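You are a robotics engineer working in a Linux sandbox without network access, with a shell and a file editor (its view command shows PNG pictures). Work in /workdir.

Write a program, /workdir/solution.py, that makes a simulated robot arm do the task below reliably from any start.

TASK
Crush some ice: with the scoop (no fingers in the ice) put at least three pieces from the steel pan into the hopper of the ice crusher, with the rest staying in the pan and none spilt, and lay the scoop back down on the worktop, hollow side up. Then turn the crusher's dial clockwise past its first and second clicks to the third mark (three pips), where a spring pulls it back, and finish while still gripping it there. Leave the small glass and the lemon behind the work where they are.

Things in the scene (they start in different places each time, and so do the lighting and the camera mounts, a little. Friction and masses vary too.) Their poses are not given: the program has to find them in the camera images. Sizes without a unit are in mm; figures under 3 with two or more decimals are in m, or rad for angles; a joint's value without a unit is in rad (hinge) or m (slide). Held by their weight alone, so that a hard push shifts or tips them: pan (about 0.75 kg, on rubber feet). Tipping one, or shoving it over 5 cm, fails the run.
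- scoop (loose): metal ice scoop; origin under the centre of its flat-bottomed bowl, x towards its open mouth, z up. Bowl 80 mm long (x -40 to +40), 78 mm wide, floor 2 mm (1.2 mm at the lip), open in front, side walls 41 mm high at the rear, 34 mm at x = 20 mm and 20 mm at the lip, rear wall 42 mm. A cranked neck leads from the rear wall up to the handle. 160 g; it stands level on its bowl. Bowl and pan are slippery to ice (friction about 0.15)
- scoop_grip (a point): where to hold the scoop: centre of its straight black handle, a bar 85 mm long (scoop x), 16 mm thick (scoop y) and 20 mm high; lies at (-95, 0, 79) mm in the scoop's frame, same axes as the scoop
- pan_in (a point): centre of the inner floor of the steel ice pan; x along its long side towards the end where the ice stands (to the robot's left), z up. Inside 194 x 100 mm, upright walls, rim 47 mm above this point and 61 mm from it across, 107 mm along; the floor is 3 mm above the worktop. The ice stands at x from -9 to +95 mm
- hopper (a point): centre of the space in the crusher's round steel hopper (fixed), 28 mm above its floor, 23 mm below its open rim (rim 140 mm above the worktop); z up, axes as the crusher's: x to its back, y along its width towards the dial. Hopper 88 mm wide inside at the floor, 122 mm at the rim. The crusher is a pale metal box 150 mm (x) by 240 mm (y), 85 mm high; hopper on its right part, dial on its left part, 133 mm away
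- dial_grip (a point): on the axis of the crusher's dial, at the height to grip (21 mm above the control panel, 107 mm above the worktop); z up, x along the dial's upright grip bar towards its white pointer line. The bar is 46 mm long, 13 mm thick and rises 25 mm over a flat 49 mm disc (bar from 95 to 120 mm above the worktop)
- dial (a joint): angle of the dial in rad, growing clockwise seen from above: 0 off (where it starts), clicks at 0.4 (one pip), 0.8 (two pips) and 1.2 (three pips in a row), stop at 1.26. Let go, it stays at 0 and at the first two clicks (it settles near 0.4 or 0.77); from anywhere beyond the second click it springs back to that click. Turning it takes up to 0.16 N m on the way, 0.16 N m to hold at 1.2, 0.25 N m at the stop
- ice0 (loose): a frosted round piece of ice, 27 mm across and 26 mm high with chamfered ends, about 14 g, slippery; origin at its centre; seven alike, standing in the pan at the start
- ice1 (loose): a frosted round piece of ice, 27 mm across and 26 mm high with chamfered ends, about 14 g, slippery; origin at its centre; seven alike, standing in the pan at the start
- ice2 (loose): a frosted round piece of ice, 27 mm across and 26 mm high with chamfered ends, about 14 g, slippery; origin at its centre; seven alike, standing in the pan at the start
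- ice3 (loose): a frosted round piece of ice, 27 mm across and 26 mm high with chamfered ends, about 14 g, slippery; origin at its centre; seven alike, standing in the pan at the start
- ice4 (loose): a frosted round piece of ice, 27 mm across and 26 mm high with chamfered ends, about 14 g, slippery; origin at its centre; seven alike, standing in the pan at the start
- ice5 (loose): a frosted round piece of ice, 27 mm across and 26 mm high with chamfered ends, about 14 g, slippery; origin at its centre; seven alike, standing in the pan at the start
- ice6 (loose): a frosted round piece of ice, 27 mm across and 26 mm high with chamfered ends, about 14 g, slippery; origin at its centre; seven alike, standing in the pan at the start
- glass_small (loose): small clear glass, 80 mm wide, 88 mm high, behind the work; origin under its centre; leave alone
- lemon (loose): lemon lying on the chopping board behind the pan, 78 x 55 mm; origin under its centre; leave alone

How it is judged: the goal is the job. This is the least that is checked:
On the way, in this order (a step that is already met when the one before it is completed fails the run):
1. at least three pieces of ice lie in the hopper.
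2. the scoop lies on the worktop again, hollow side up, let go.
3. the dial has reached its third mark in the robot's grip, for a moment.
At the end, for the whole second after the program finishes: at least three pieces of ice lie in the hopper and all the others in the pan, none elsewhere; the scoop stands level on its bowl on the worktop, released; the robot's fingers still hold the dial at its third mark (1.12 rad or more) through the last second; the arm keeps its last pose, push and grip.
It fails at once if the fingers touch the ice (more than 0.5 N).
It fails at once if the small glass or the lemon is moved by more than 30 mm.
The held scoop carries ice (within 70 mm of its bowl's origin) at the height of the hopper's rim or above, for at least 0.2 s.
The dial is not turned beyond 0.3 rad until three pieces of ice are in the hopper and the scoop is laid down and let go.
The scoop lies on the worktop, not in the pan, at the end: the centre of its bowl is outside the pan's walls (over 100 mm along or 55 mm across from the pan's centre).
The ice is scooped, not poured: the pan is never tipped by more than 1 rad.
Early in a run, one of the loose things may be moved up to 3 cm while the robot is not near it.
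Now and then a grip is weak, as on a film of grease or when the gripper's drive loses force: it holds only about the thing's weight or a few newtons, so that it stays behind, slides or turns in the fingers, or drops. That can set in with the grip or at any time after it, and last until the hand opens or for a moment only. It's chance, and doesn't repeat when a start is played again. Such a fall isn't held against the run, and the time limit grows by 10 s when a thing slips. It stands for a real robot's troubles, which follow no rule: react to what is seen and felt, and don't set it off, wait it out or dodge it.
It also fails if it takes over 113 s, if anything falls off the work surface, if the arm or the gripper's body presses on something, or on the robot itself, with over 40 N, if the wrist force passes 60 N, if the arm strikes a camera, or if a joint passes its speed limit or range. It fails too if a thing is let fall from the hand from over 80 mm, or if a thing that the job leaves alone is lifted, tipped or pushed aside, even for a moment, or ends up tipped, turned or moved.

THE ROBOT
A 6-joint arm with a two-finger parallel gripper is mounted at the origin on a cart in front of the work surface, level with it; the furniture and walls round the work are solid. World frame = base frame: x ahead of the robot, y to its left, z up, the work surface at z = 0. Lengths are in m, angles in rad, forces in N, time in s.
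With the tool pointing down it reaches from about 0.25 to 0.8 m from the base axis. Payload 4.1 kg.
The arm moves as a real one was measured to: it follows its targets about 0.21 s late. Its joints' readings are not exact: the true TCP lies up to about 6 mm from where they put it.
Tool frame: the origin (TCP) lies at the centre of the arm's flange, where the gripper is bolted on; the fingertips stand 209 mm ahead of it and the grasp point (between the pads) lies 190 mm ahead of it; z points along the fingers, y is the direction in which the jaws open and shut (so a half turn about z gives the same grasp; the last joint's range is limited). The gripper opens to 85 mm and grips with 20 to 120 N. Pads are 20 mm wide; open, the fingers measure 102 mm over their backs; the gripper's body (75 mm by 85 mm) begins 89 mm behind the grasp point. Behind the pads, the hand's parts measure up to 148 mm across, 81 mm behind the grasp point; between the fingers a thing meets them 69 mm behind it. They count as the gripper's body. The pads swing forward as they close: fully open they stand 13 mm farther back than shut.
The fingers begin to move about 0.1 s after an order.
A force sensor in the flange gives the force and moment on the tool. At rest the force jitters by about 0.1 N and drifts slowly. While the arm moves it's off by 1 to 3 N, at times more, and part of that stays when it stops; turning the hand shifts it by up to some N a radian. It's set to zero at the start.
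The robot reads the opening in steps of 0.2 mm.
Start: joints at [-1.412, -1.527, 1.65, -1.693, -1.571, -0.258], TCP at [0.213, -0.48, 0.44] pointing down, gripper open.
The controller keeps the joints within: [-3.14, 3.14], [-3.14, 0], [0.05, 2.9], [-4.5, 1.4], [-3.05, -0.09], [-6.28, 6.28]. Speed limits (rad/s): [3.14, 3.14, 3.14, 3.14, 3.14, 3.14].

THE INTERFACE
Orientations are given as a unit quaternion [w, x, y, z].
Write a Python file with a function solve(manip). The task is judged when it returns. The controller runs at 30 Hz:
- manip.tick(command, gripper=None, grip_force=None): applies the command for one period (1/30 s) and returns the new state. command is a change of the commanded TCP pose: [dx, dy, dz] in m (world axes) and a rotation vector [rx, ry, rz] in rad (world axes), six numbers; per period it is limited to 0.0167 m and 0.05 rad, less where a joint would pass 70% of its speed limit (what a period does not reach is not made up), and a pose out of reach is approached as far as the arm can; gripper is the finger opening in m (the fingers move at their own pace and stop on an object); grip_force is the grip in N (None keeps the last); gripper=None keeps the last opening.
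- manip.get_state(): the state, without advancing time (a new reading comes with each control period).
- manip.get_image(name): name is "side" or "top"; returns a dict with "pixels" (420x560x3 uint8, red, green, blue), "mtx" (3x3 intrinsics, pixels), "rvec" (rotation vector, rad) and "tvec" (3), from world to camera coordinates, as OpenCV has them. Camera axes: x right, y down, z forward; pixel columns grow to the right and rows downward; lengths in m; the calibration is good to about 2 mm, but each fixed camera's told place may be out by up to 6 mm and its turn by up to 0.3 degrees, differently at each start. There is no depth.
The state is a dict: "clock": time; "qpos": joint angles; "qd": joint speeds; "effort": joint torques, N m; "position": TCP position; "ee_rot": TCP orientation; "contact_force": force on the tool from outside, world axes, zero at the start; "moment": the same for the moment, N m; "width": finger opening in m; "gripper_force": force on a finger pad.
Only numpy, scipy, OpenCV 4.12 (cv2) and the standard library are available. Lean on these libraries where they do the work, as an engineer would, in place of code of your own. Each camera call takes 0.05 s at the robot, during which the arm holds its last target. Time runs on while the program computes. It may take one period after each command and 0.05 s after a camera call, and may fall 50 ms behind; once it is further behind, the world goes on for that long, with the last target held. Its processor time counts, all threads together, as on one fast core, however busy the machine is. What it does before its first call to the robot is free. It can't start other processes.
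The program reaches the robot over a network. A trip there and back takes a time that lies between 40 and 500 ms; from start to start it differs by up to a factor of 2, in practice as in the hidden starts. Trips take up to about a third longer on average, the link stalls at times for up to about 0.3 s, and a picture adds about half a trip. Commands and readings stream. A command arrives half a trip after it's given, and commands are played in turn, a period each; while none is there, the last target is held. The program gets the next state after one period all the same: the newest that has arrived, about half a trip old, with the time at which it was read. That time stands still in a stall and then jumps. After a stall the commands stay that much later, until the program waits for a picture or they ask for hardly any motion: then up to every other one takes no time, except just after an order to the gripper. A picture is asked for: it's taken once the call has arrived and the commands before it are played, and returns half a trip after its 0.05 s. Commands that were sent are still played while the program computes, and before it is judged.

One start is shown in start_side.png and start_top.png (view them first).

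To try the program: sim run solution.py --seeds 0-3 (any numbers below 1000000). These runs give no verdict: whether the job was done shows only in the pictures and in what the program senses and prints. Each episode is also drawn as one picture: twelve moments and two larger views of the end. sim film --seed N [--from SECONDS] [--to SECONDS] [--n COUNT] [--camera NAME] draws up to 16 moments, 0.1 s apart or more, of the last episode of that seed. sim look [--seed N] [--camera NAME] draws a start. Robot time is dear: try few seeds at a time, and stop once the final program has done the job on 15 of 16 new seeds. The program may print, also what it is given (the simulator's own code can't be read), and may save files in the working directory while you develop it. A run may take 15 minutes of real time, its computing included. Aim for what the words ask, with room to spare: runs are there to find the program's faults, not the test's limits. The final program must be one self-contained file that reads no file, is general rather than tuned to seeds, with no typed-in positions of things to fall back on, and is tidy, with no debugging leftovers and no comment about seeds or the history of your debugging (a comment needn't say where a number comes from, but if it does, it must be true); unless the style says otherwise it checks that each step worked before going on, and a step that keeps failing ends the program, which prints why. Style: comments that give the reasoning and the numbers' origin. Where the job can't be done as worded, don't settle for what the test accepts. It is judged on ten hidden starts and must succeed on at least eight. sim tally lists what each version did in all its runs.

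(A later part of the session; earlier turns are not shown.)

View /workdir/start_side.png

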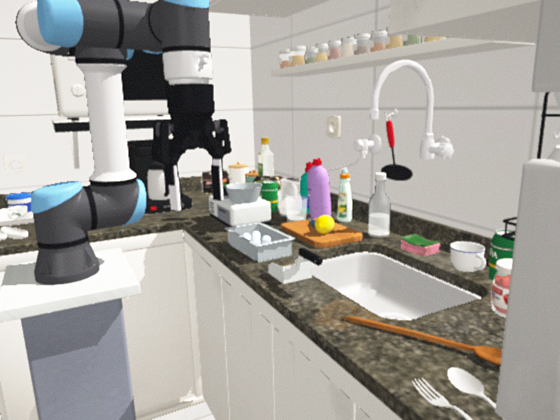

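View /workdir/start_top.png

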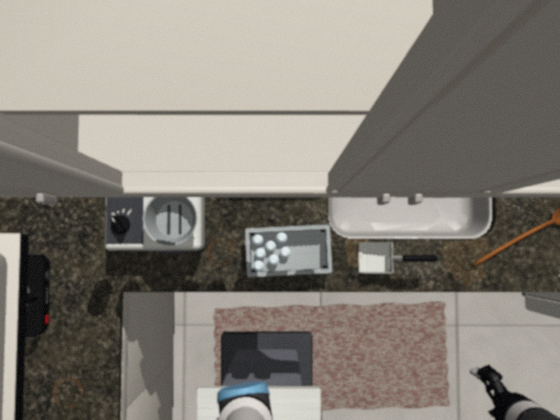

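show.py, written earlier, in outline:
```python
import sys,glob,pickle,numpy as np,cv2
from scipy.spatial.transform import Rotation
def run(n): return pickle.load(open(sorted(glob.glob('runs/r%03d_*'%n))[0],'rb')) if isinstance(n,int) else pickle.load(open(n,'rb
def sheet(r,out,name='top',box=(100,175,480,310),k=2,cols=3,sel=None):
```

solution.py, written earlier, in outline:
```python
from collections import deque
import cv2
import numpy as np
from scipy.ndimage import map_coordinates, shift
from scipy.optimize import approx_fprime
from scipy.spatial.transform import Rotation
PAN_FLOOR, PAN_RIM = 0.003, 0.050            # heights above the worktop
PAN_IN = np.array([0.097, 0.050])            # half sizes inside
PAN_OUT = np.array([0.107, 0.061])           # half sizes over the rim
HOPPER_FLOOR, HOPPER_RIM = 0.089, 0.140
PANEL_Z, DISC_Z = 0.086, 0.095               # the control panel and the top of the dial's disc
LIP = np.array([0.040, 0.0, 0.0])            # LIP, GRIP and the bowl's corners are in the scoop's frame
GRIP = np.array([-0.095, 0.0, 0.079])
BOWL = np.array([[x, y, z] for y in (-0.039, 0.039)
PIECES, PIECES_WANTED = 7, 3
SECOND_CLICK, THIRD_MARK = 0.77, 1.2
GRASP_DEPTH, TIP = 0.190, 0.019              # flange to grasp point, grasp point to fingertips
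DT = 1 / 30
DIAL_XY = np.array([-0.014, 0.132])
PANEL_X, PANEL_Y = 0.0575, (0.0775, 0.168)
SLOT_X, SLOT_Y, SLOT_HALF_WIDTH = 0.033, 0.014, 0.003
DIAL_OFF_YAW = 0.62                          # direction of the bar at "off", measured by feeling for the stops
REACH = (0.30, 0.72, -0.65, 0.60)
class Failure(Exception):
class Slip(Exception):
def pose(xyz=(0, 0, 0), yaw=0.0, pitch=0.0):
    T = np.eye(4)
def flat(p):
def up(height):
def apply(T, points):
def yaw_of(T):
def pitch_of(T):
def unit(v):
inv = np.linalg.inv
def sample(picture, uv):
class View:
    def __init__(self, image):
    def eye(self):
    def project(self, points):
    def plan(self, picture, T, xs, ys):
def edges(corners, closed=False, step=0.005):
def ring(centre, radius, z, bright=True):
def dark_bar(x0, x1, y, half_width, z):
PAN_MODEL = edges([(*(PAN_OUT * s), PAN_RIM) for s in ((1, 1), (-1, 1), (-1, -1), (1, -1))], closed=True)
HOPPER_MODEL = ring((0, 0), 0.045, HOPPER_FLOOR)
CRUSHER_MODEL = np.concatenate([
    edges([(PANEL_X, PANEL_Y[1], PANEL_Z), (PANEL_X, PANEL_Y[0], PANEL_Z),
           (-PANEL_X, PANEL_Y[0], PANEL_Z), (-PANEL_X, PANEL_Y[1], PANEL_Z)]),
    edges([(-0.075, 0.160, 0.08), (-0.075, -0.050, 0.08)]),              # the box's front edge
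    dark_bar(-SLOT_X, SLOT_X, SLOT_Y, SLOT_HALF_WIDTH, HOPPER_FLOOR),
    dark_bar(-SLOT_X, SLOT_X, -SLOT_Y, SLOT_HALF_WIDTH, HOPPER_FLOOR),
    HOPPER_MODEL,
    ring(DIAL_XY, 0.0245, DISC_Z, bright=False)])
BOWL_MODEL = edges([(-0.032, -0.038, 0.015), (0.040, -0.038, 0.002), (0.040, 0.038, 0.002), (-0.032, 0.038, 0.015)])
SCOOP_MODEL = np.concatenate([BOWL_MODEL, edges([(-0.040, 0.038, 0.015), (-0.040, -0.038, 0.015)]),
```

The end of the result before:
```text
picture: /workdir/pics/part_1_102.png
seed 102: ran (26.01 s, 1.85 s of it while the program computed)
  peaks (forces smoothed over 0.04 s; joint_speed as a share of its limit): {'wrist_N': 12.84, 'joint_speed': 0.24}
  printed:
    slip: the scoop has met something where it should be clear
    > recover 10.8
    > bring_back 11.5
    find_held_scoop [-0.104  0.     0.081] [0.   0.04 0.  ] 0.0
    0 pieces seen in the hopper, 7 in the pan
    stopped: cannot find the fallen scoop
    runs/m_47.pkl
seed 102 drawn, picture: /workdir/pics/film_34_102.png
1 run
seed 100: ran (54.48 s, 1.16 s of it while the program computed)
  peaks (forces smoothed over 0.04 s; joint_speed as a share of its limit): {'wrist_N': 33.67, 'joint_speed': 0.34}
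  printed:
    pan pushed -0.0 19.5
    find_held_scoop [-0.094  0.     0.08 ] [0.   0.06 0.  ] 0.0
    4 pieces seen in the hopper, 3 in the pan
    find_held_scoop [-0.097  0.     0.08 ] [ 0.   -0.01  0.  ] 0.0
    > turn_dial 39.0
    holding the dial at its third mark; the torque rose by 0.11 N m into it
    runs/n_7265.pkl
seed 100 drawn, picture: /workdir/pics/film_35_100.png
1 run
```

```bash
cd /workdir; python3 - <<'E'
from show import *; from solution import *
r=run('runs/m_47.pkl');sheet(r,'/tmp/a.png',box=(240,190,490,300),k=3,cols=3);plot(r,'/tmp/b.png',4,15)
sheet(r,'/tmp/c.png','side',box=(210,200,360,310),k=5,cols=3)
plot(run('runs/n_7265.pkl'),'/tmp/d.png',43,56)
t0,s0=View(r['ims'][0]),View(r['ims'][1]);sc=find_scoop(t0);mm=camera_mismatch(s0,sc);print(mm,sc[:2,3],yaw_of(sc),ice_in_pan(t0,find_pan(t0)))
t,s=View(r['ims'][-2]),View(r['ims'][-1]);s.t=s.t+mm;s0.t=s0.t+mm
T=find_scoop(t,sc);print(T[:2,3],scoop_score(t,T[None]),scoop_score(s,T[None]),scoop_score(t0,sc[None]),scoop_score(s0,sc[None]))
print(apply(T,GRIP),[(b[0][:2].round(3).tolist(),round(float(b[1]),2)) for b in dark_bars(t,(.3,.72,-.55,.28))])
E
```

View /tmp/a.png

View /tmp/b.png

View /tmp/d.png

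```text
[-0.00160829  0.00772277  0.        ] [ 0.49883665 -0.31757009] 1.6194188145457813 [(np.float64(0.07900000000000017), np.float64(-0.03199999999999997)), (np.float64(0.08100000000000017), np.float64(0.032000000000000084)), (np.float64(0.013000000000000109), np.float64(-0.033999999999999975)), (np.float64(0.011000000000000107), np.float64(0.004000000000000059)), (np.float64(0.07500000000000016), np.float64(0.0020000000000000573)), (np.float64(0.042000000000000134), np.float64(0.021000000000000074)), (np.float64(0.04700000000000014), np.float64(-0.01599999999999996))]
[ 0.50171686 -0.30524283] [1.07237257] [0.871537] [0.98897228] [0.85613527]
[ 0.51107675 -0.39978061  0.079     ] [([0.585, -0.55], 1.57), ([0.456, -0.52], 2.88), ([0.564, -0.52], 0.52), ([0.537, -0.532], 0.65), ([0.432, -0.493], 2.23), ([0.474, 0.278], 1.57), ([0.465, 0.131], 1.57)]
```

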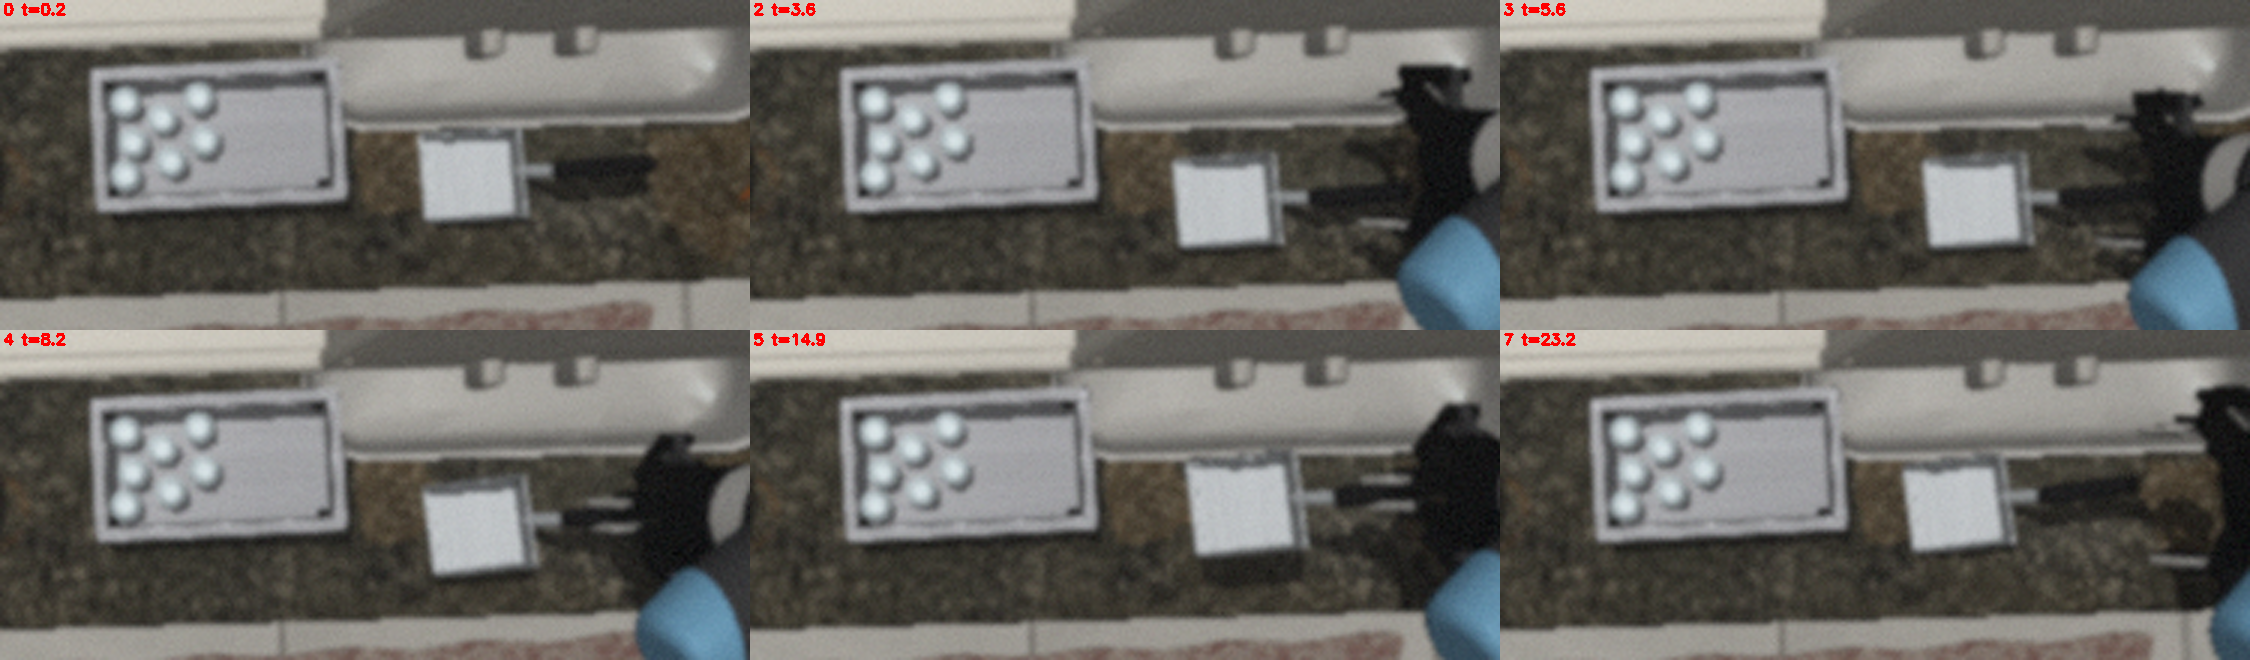

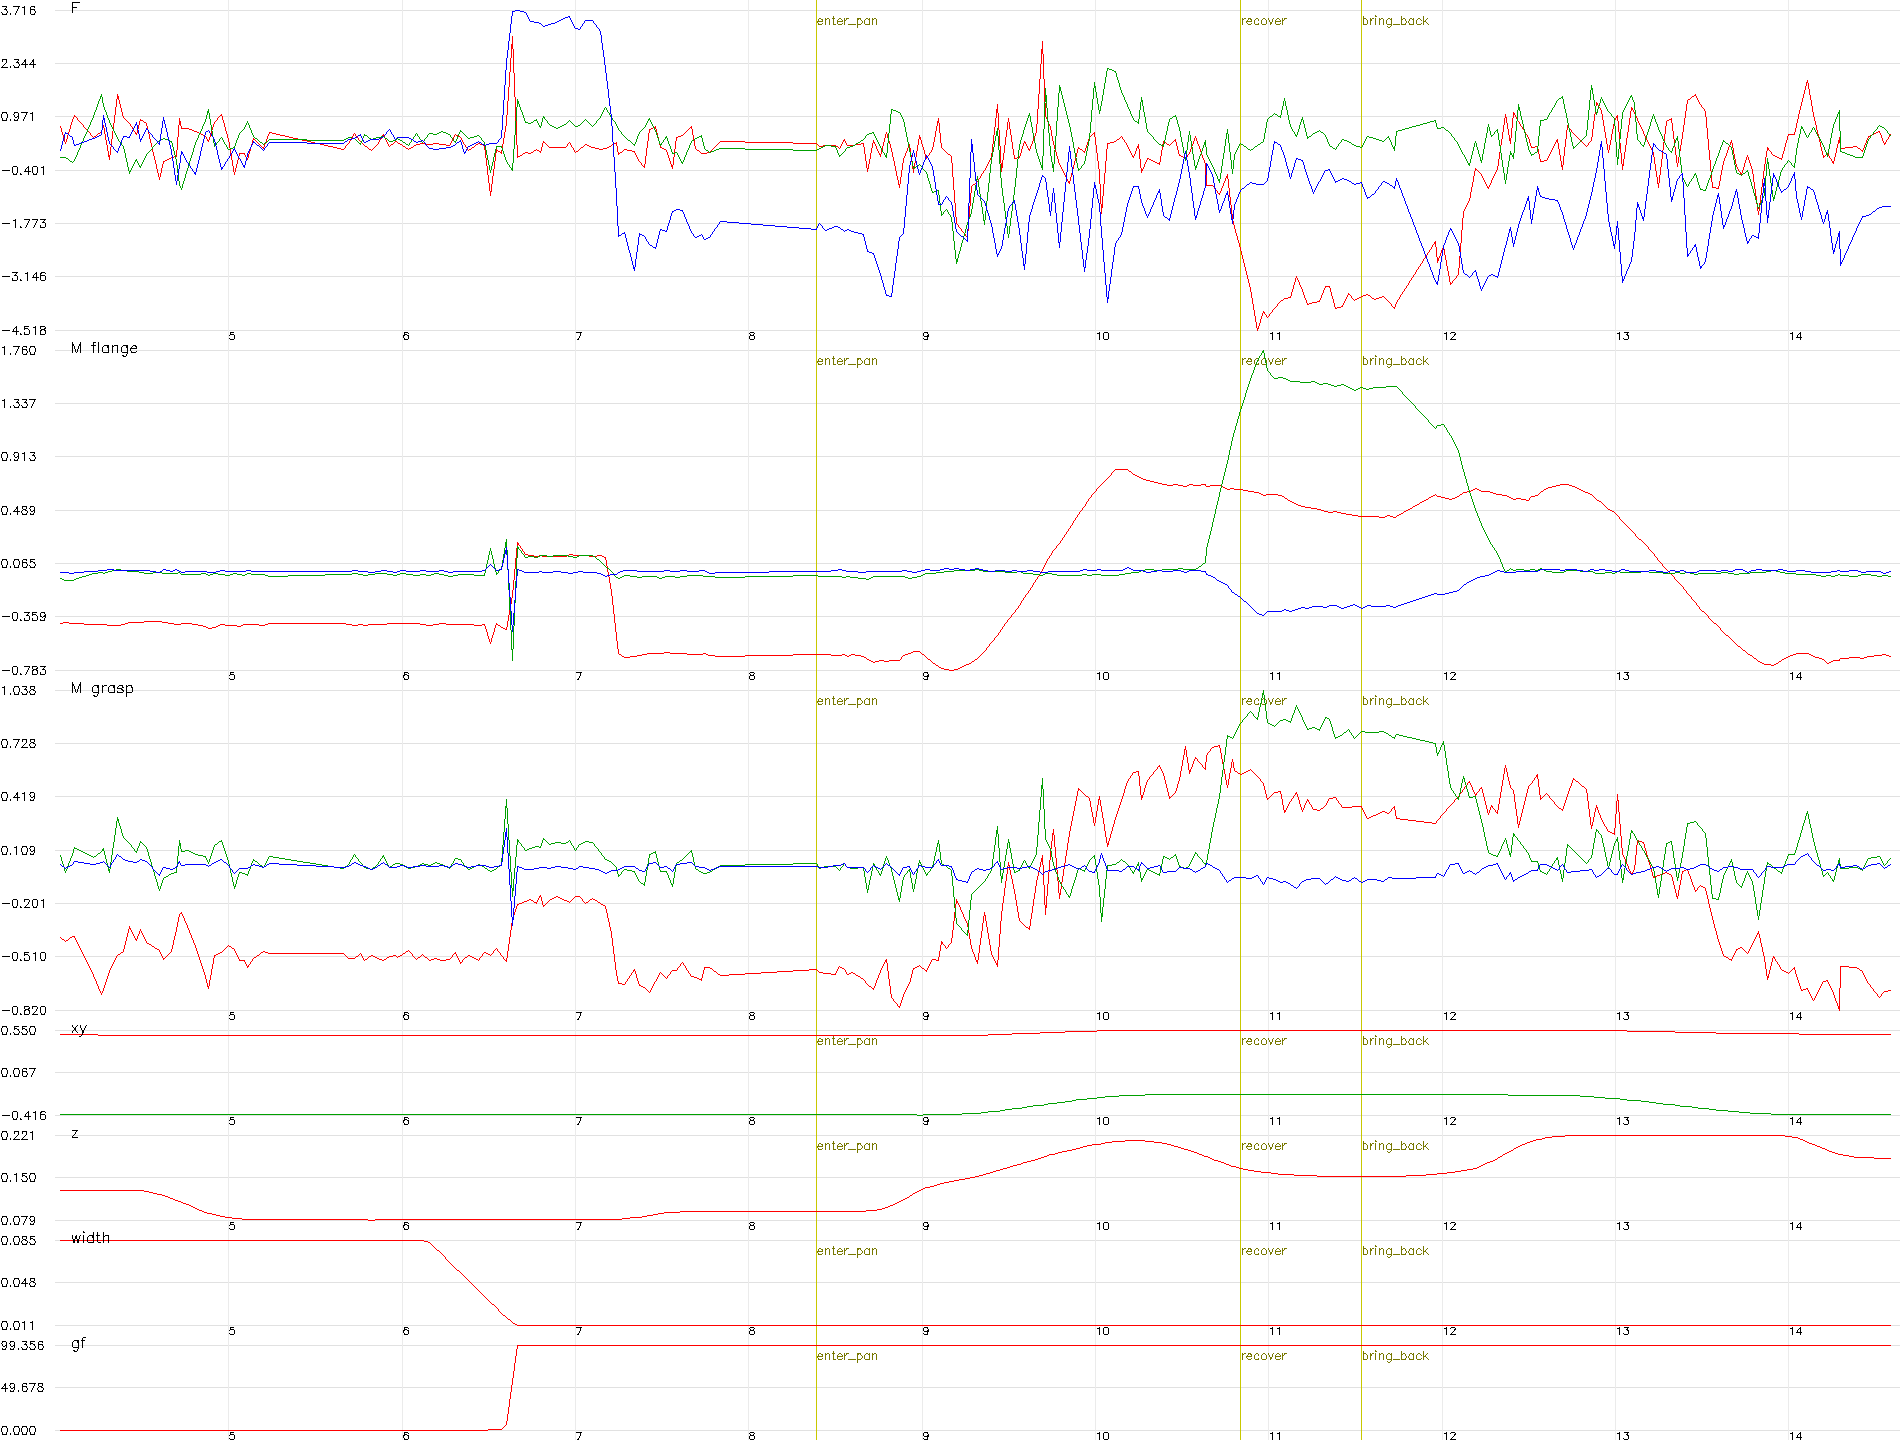

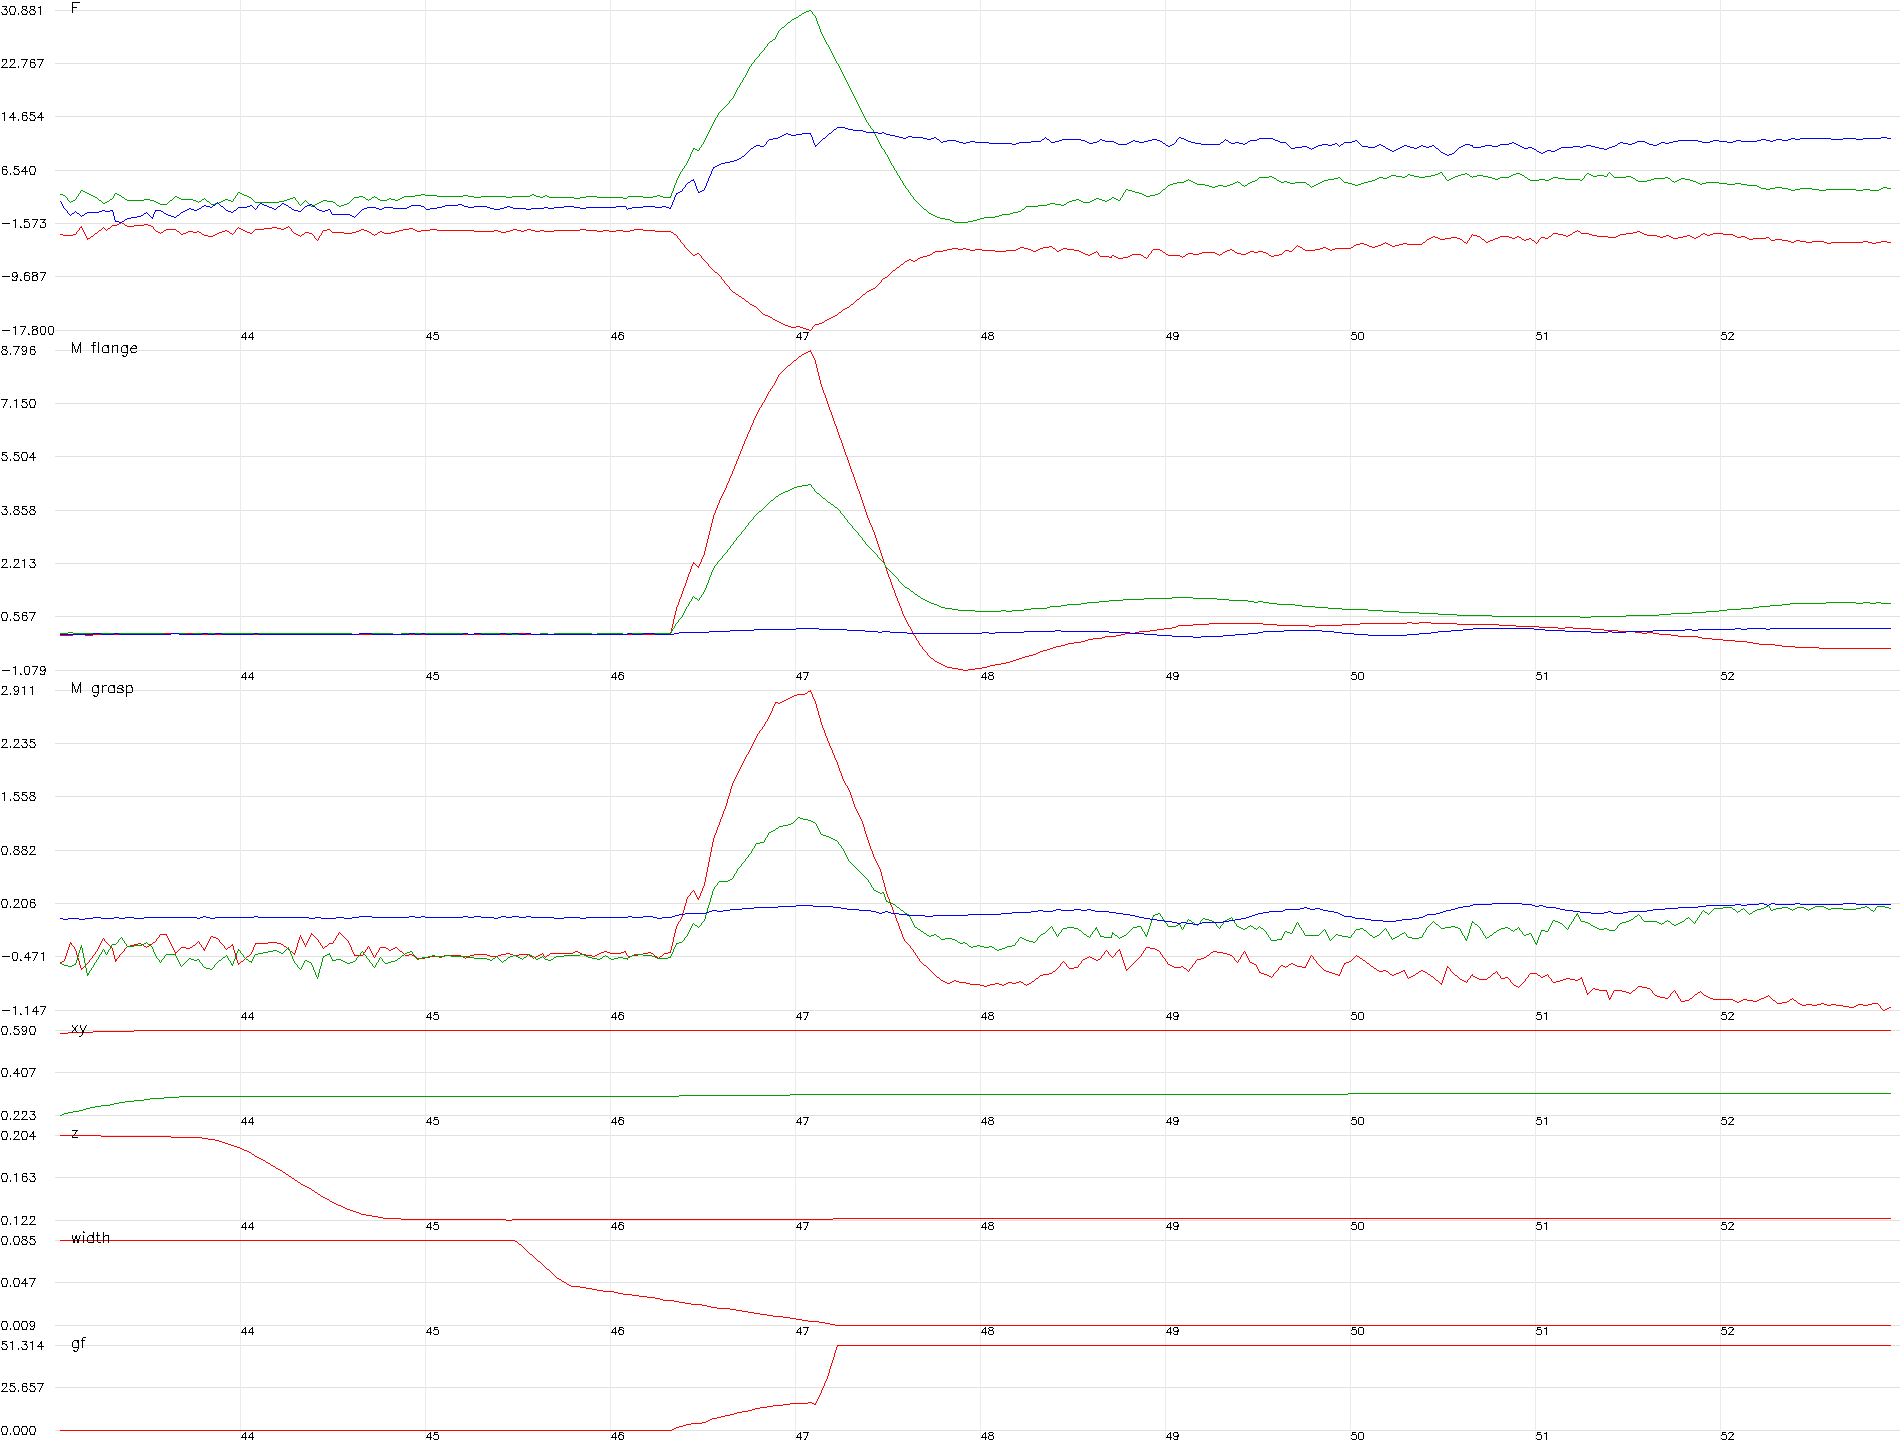

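```bash
cd /workdir; cat > tn.py <<'E'
from show import *; from solution import *; import glob
o=[]
for f in sorted(glob.glob('runs/*')):
    r=run(f);ims=[i for i in r['ims'] if i['state']['width']<.02 and i['name']=='top']
    if not ims or 'r000' in f: continue
    im=ims[0];v=View(im);s=im['state']
    H=np.eye(4);H[:3,:3]=Rotation.from_quat(s['ee_rot'],scalar_first=True).as_matrix();H[:3,3]=s['position'];st=H@up(.19)@SCOOP_IN_HAND
    p,q=refine(v,BOWL_MODEL,lambda p:st@pose((*p,0)),np.zeros(2),(7,4,2.5,2),slack=1.)
    T=st@pose((p[0],0,0));ys=np.arange(-.025,.0251,.0005)
    line=np.linspace((-.046,0,.060),(-.053,0,.080),6)
    pr=sample(v.grey,v.project(apply(T,line[:,None]+ys[:,None]*(0,1,0)))).mean(0)
    ridge=pr[14:-14]-np.maximum(pr[:-28],pr[28:]);sym=np.minimum(pr[14:-14],255)
    y=ys[14:-14];w=np.maximum(ridge-.5*ridge.max(),0)*(abs(y-y[ridge.argmax()])<.005);neck=w@y/w.sum()
    print(f,'bowl %.1f neck %.1f diff %.1f ridge %.0f'%(p[1]*1e3,neck*1e3,(neck-p[1])*1e3,ridge.max()))
    a=v.plan(v.rgb,st@pose((p[0],neck,.03)),np.arange(-.13,.05,.0005),np.arange(-.06,.06,.0005))[...,::-1].astype(np.uint8).copy()
    for c in (42,198): a[180:340:4,c]=(0,0,255)
    for pt in line:
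        cv2.circle(a,(120,int((pt[0]+.13-(pt[2]-.03)*.22)*2000)),1,(0,0,255))
    cv2.putText(a,f[5:9],(0,12),0,.5,(0,255,255));o.append(a)
while len(o)%9:o.append(o[0]*0)
cv2.imwrite('/tmp/a.png',np.vstack([np.hstack(o[i:i+9]) for i in range(0,len(o),9)]))
E
python3 tn.py
```

View /tmp/a.png

```text
runs/a_6193.pkl bowl 0.2 neck -11.8 diff -12.0 ridge 29
runs/b_5348.pkl bowl -4.4 neck -4.6 diff -0.2 ridge 43
runs/d_3139.pkl bowl -1.4 neck -0.1 diff 1.3 ridge 49
runs/f_4111.pkl bowl -1.3 neck -1.7 diff -0.5 ridge 28
runs/g_4181.pkl bowl 3.5 neck 2.8 diff -0.7 ridge 76
runs/h_5817.pkl bowl -1.3 neck -2.8 diff -1.5 ridge 51
runs/m_47.pkl bowl 0.7 neck -8.8 diff -9.5 ridge 47
runs/n_7265.pkl bowl -0.8 neck -1.8 diff -1.0 ridge 36
runs/r001_1195.pkl bowl 3.5 neck 1.0 diff -2.5 ridge 23
runs/r002_8539.pkl bowl -3.2 neck -4.0 diff -0.9 ridge 55
runs/r003_3718.pkl bowl 3.4 neck 3.4 diff 0.0 ridge 37
runs/r004_2491.pkl bowl -0.8 neck -0.0 diff 0.8 ridge 27
runs/r005_1512.pkl bowl -3.0 neck -2.0 diff 1.0 ridge 29
runs/r006_4174.pkl bowl -4.3 neck -5.3 diff -0.9 ridge 70
runs/s_1747.pkl bowl -3.8 neck -5.4 diff -1.6 ridge 30
runs/xa_6193.pkl bowl -2.1 neck -17.8 diff -15.7 ridge 35
runs/xc_2658.pkl bowl -2.7 neck -3.7 diff -1.0 ridge 54
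runs/xe_2695.pkl bowl -5.6 neck -8.7 diff -3.1 ridge 33
```

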